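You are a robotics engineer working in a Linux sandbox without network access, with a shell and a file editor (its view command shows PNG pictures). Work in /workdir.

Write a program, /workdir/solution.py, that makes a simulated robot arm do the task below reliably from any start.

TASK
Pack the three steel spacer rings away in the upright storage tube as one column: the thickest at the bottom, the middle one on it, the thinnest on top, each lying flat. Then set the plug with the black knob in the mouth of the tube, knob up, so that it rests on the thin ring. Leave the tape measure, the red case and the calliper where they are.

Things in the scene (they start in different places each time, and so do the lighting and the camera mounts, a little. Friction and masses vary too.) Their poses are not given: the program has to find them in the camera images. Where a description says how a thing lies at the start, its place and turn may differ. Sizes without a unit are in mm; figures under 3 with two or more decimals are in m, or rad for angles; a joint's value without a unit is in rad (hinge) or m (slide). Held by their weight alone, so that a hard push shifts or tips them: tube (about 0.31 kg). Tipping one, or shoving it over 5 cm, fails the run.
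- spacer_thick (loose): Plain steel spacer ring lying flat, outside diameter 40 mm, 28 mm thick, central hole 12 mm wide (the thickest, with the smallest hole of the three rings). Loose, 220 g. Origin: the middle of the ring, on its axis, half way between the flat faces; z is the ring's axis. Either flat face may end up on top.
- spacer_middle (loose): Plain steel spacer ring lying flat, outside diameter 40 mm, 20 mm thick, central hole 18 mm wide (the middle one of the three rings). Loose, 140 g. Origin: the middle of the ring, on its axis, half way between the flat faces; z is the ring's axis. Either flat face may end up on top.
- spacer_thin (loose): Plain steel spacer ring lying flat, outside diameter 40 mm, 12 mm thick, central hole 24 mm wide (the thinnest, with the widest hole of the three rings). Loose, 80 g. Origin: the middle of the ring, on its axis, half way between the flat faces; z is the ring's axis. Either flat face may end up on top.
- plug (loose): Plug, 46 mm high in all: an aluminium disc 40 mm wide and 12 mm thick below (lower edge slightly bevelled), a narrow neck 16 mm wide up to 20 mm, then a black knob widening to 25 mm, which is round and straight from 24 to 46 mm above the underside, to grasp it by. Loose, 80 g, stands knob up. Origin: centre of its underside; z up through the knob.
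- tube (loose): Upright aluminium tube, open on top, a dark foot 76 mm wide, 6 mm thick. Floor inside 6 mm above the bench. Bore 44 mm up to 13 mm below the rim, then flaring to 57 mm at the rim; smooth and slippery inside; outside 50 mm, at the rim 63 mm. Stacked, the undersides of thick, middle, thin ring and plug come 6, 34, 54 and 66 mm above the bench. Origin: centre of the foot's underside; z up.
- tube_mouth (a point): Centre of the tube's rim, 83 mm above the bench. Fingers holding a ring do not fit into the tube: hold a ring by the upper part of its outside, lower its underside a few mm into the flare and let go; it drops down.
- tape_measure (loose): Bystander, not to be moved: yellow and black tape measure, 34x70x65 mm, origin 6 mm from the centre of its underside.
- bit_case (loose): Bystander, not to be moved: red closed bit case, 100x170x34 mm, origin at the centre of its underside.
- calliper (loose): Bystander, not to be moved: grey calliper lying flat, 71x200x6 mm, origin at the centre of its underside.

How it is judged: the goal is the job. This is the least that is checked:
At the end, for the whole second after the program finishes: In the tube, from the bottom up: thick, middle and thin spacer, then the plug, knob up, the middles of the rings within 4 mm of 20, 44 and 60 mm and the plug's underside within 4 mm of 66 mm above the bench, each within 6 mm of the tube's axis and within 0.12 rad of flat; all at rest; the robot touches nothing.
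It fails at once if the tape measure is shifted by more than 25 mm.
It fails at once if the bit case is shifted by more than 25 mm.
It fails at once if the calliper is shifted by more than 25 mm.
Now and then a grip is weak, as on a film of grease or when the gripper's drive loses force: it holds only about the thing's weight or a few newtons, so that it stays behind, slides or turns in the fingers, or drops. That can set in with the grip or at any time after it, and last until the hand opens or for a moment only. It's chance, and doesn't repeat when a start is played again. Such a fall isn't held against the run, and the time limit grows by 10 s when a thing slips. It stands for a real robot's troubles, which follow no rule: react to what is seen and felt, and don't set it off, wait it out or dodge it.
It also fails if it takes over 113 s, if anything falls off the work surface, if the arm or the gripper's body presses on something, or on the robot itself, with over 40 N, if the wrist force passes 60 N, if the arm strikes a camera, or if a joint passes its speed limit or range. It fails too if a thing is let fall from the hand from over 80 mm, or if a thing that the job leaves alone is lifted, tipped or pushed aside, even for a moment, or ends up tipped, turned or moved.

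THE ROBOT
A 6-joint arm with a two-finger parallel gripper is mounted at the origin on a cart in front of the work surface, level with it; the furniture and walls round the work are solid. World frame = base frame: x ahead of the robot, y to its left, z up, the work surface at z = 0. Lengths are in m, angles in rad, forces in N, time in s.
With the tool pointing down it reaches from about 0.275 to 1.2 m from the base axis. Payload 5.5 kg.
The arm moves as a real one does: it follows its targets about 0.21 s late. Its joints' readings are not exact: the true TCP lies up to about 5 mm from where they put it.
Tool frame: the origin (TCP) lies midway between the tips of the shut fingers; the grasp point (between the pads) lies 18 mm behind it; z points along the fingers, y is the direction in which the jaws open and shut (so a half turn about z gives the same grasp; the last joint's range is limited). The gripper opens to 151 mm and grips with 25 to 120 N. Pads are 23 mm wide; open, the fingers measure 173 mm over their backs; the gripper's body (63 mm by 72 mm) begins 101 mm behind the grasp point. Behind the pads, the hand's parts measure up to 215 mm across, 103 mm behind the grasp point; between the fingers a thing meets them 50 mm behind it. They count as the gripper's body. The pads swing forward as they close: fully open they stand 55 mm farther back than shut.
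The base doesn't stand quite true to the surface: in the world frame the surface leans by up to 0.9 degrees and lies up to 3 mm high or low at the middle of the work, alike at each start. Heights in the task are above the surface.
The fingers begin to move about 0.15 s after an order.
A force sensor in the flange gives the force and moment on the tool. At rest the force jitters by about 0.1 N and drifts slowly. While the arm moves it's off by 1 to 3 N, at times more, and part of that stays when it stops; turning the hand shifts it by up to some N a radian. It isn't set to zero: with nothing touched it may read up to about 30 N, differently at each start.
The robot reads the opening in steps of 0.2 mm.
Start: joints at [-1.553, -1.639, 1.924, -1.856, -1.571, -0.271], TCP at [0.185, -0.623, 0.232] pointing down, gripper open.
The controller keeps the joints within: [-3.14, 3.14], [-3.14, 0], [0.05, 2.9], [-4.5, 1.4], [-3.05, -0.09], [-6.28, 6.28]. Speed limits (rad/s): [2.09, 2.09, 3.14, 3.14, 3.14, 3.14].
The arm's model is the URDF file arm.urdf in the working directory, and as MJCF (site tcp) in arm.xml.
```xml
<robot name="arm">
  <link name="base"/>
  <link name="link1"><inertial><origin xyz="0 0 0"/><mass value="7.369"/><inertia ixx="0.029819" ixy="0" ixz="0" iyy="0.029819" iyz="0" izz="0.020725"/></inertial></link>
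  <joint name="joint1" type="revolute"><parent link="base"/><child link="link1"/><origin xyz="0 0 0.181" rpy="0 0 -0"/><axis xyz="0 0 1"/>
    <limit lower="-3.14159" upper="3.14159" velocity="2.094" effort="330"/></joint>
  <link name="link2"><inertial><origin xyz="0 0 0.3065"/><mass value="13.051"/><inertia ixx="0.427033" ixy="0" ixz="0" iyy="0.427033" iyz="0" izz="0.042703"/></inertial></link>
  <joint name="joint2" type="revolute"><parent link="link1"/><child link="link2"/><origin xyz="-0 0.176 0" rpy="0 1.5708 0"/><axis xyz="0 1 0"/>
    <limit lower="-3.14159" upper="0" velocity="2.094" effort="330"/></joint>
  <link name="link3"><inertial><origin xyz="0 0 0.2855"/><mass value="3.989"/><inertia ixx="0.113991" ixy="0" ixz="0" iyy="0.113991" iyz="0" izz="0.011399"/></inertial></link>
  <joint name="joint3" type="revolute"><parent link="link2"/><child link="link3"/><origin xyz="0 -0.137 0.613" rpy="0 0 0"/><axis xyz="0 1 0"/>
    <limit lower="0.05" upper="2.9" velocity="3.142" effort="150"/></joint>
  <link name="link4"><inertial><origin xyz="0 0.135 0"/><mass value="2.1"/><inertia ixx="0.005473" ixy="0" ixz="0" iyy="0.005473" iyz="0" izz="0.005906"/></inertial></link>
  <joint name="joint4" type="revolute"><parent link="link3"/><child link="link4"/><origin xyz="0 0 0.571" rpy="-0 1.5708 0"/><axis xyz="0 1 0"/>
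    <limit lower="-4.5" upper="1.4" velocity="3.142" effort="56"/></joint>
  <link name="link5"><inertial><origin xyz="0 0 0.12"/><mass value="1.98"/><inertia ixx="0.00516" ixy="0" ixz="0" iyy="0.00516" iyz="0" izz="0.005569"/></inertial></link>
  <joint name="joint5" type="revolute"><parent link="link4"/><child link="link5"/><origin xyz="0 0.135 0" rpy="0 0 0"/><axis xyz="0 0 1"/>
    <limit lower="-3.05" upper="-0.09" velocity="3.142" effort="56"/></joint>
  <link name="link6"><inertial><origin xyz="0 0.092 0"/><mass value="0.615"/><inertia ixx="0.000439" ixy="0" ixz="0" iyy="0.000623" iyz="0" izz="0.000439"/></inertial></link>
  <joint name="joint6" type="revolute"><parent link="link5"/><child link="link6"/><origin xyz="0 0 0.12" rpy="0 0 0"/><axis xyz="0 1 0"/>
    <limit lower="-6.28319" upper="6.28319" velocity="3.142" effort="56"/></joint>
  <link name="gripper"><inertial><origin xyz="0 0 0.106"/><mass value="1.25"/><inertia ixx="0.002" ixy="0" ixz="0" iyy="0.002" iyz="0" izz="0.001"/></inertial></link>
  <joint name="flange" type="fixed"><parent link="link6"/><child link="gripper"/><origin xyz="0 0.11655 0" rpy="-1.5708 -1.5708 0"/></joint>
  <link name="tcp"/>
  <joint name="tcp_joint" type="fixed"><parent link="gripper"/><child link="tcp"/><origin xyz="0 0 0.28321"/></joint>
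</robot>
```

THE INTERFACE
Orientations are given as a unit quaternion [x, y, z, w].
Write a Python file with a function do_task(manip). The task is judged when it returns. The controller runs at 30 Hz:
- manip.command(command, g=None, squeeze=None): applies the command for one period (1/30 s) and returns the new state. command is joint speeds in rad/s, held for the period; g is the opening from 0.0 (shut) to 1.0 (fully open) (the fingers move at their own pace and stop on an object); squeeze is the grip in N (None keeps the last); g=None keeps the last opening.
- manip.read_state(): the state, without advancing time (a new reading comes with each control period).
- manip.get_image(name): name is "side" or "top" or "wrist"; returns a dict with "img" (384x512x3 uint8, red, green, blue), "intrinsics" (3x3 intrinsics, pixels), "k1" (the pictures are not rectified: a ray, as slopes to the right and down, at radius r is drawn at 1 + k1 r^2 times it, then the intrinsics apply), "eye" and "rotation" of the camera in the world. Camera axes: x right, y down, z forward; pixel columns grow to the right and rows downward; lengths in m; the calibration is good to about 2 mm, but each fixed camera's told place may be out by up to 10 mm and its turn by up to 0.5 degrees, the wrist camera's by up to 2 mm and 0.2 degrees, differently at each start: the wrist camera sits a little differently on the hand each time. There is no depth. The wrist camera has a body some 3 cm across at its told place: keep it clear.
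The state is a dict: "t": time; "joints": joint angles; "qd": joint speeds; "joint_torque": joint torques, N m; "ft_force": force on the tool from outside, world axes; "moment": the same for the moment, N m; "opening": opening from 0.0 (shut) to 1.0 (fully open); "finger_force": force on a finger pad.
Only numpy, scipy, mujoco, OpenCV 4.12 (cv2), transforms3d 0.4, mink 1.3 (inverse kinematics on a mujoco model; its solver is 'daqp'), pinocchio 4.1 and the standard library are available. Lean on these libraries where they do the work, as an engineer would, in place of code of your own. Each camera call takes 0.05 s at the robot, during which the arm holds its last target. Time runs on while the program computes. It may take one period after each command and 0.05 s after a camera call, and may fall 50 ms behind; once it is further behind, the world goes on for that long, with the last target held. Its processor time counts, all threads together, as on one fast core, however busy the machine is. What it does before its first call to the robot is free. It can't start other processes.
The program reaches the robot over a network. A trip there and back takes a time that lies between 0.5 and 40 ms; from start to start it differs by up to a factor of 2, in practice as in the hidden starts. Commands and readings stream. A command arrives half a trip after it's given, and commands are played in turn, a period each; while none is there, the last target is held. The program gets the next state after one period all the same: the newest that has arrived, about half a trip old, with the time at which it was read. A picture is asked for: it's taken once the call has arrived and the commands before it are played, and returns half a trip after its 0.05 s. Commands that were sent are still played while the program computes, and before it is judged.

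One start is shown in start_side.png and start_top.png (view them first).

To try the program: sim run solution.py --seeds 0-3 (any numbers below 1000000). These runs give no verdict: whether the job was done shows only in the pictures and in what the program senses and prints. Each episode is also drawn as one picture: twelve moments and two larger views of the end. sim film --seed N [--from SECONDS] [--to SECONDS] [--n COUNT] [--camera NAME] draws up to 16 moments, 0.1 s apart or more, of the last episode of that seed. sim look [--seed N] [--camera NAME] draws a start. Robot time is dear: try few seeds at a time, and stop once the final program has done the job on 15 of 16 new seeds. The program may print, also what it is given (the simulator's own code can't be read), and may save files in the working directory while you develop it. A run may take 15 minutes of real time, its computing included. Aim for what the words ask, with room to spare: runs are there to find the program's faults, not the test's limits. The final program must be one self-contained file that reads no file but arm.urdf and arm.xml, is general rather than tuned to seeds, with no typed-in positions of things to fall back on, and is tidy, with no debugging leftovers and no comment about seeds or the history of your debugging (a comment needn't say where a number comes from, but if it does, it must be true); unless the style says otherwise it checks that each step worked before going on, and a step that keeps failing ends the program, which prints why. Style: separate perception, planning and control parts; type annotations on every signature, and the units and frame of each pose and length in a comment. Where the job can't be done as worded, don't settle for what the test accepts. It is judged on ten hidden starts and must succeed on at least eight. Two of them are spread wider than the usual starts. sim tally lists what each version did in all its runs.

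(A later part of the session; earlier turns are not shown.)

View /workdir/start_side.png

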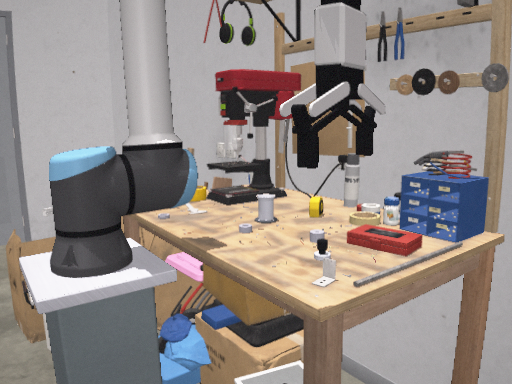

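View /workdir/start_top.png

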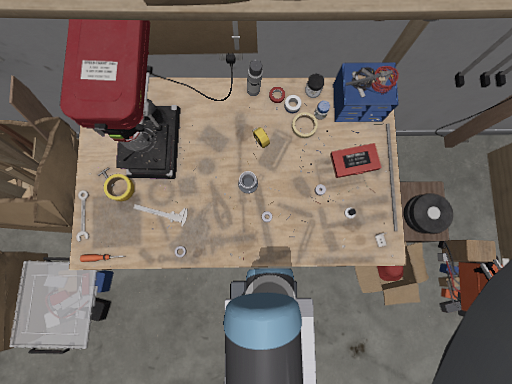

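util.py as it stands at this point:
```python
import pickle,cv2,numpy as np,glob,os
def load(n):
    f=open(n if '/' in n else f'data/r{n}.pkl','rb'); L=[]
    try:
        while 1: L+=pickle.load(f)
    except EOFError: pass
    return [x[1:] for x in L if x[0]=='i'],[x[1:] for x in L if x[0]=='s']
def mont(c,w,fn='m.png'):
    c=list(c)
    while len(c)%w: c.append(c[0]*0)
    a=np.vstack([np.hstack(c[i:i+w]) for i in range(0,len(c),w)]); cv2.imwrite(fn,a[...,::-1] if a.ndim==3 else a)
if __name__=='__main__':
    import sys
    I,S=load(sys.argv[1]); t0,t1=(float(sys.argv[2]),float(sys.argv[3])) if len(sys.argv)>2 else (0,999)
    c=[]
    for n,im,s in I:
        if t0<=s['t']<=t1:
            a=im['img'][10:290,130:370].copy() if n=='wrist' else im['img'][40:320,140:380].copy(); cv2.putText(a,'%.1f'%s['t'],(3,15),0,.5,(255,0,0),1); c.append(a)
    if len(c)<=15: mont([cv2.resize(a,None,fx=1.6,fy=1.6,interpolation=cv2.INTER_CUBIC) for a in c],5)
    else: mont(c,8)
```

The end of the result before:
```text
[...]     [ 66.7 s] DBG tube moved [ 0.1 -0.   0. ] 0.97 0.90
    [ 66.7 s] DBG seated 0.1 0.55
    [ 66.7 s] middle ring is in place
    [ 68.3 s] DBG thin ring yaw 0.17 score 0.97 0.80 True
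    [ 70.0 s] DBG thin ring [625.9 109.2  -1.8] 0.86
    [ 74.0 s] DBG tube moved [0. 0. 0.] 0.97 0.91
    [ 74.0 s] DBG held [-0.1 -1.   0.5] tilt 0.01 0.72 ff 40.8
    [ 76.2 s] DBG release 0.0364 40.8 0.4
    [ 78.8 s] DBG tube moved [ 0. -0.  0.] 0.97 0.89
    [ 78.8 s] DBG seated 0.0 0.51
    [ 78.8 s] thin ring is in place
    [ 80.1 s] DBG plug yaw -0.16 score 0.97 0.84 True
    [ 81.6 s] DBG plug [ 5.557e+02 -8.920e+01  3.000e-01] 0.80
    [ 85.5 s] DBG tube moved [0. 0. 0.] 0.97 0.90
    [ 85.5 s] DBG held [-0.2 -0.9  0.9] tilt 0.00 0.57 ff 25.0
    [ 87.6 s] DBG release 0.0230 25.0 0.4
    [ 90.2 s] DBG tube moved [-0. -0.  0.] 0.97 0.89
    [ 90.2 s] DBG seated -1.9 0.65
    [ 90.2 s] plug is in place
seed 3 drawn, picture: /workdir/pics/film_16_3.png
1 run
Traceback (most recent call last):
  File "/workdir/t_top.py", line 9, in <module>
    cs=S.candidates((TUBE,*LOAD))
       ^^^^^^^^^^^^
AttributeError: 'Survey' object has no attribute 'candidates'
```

View /workdir/pics/film_16_3.png

```bash
cd /workdir; python util.py 33812809 15 67
```

View /workdir/m.png

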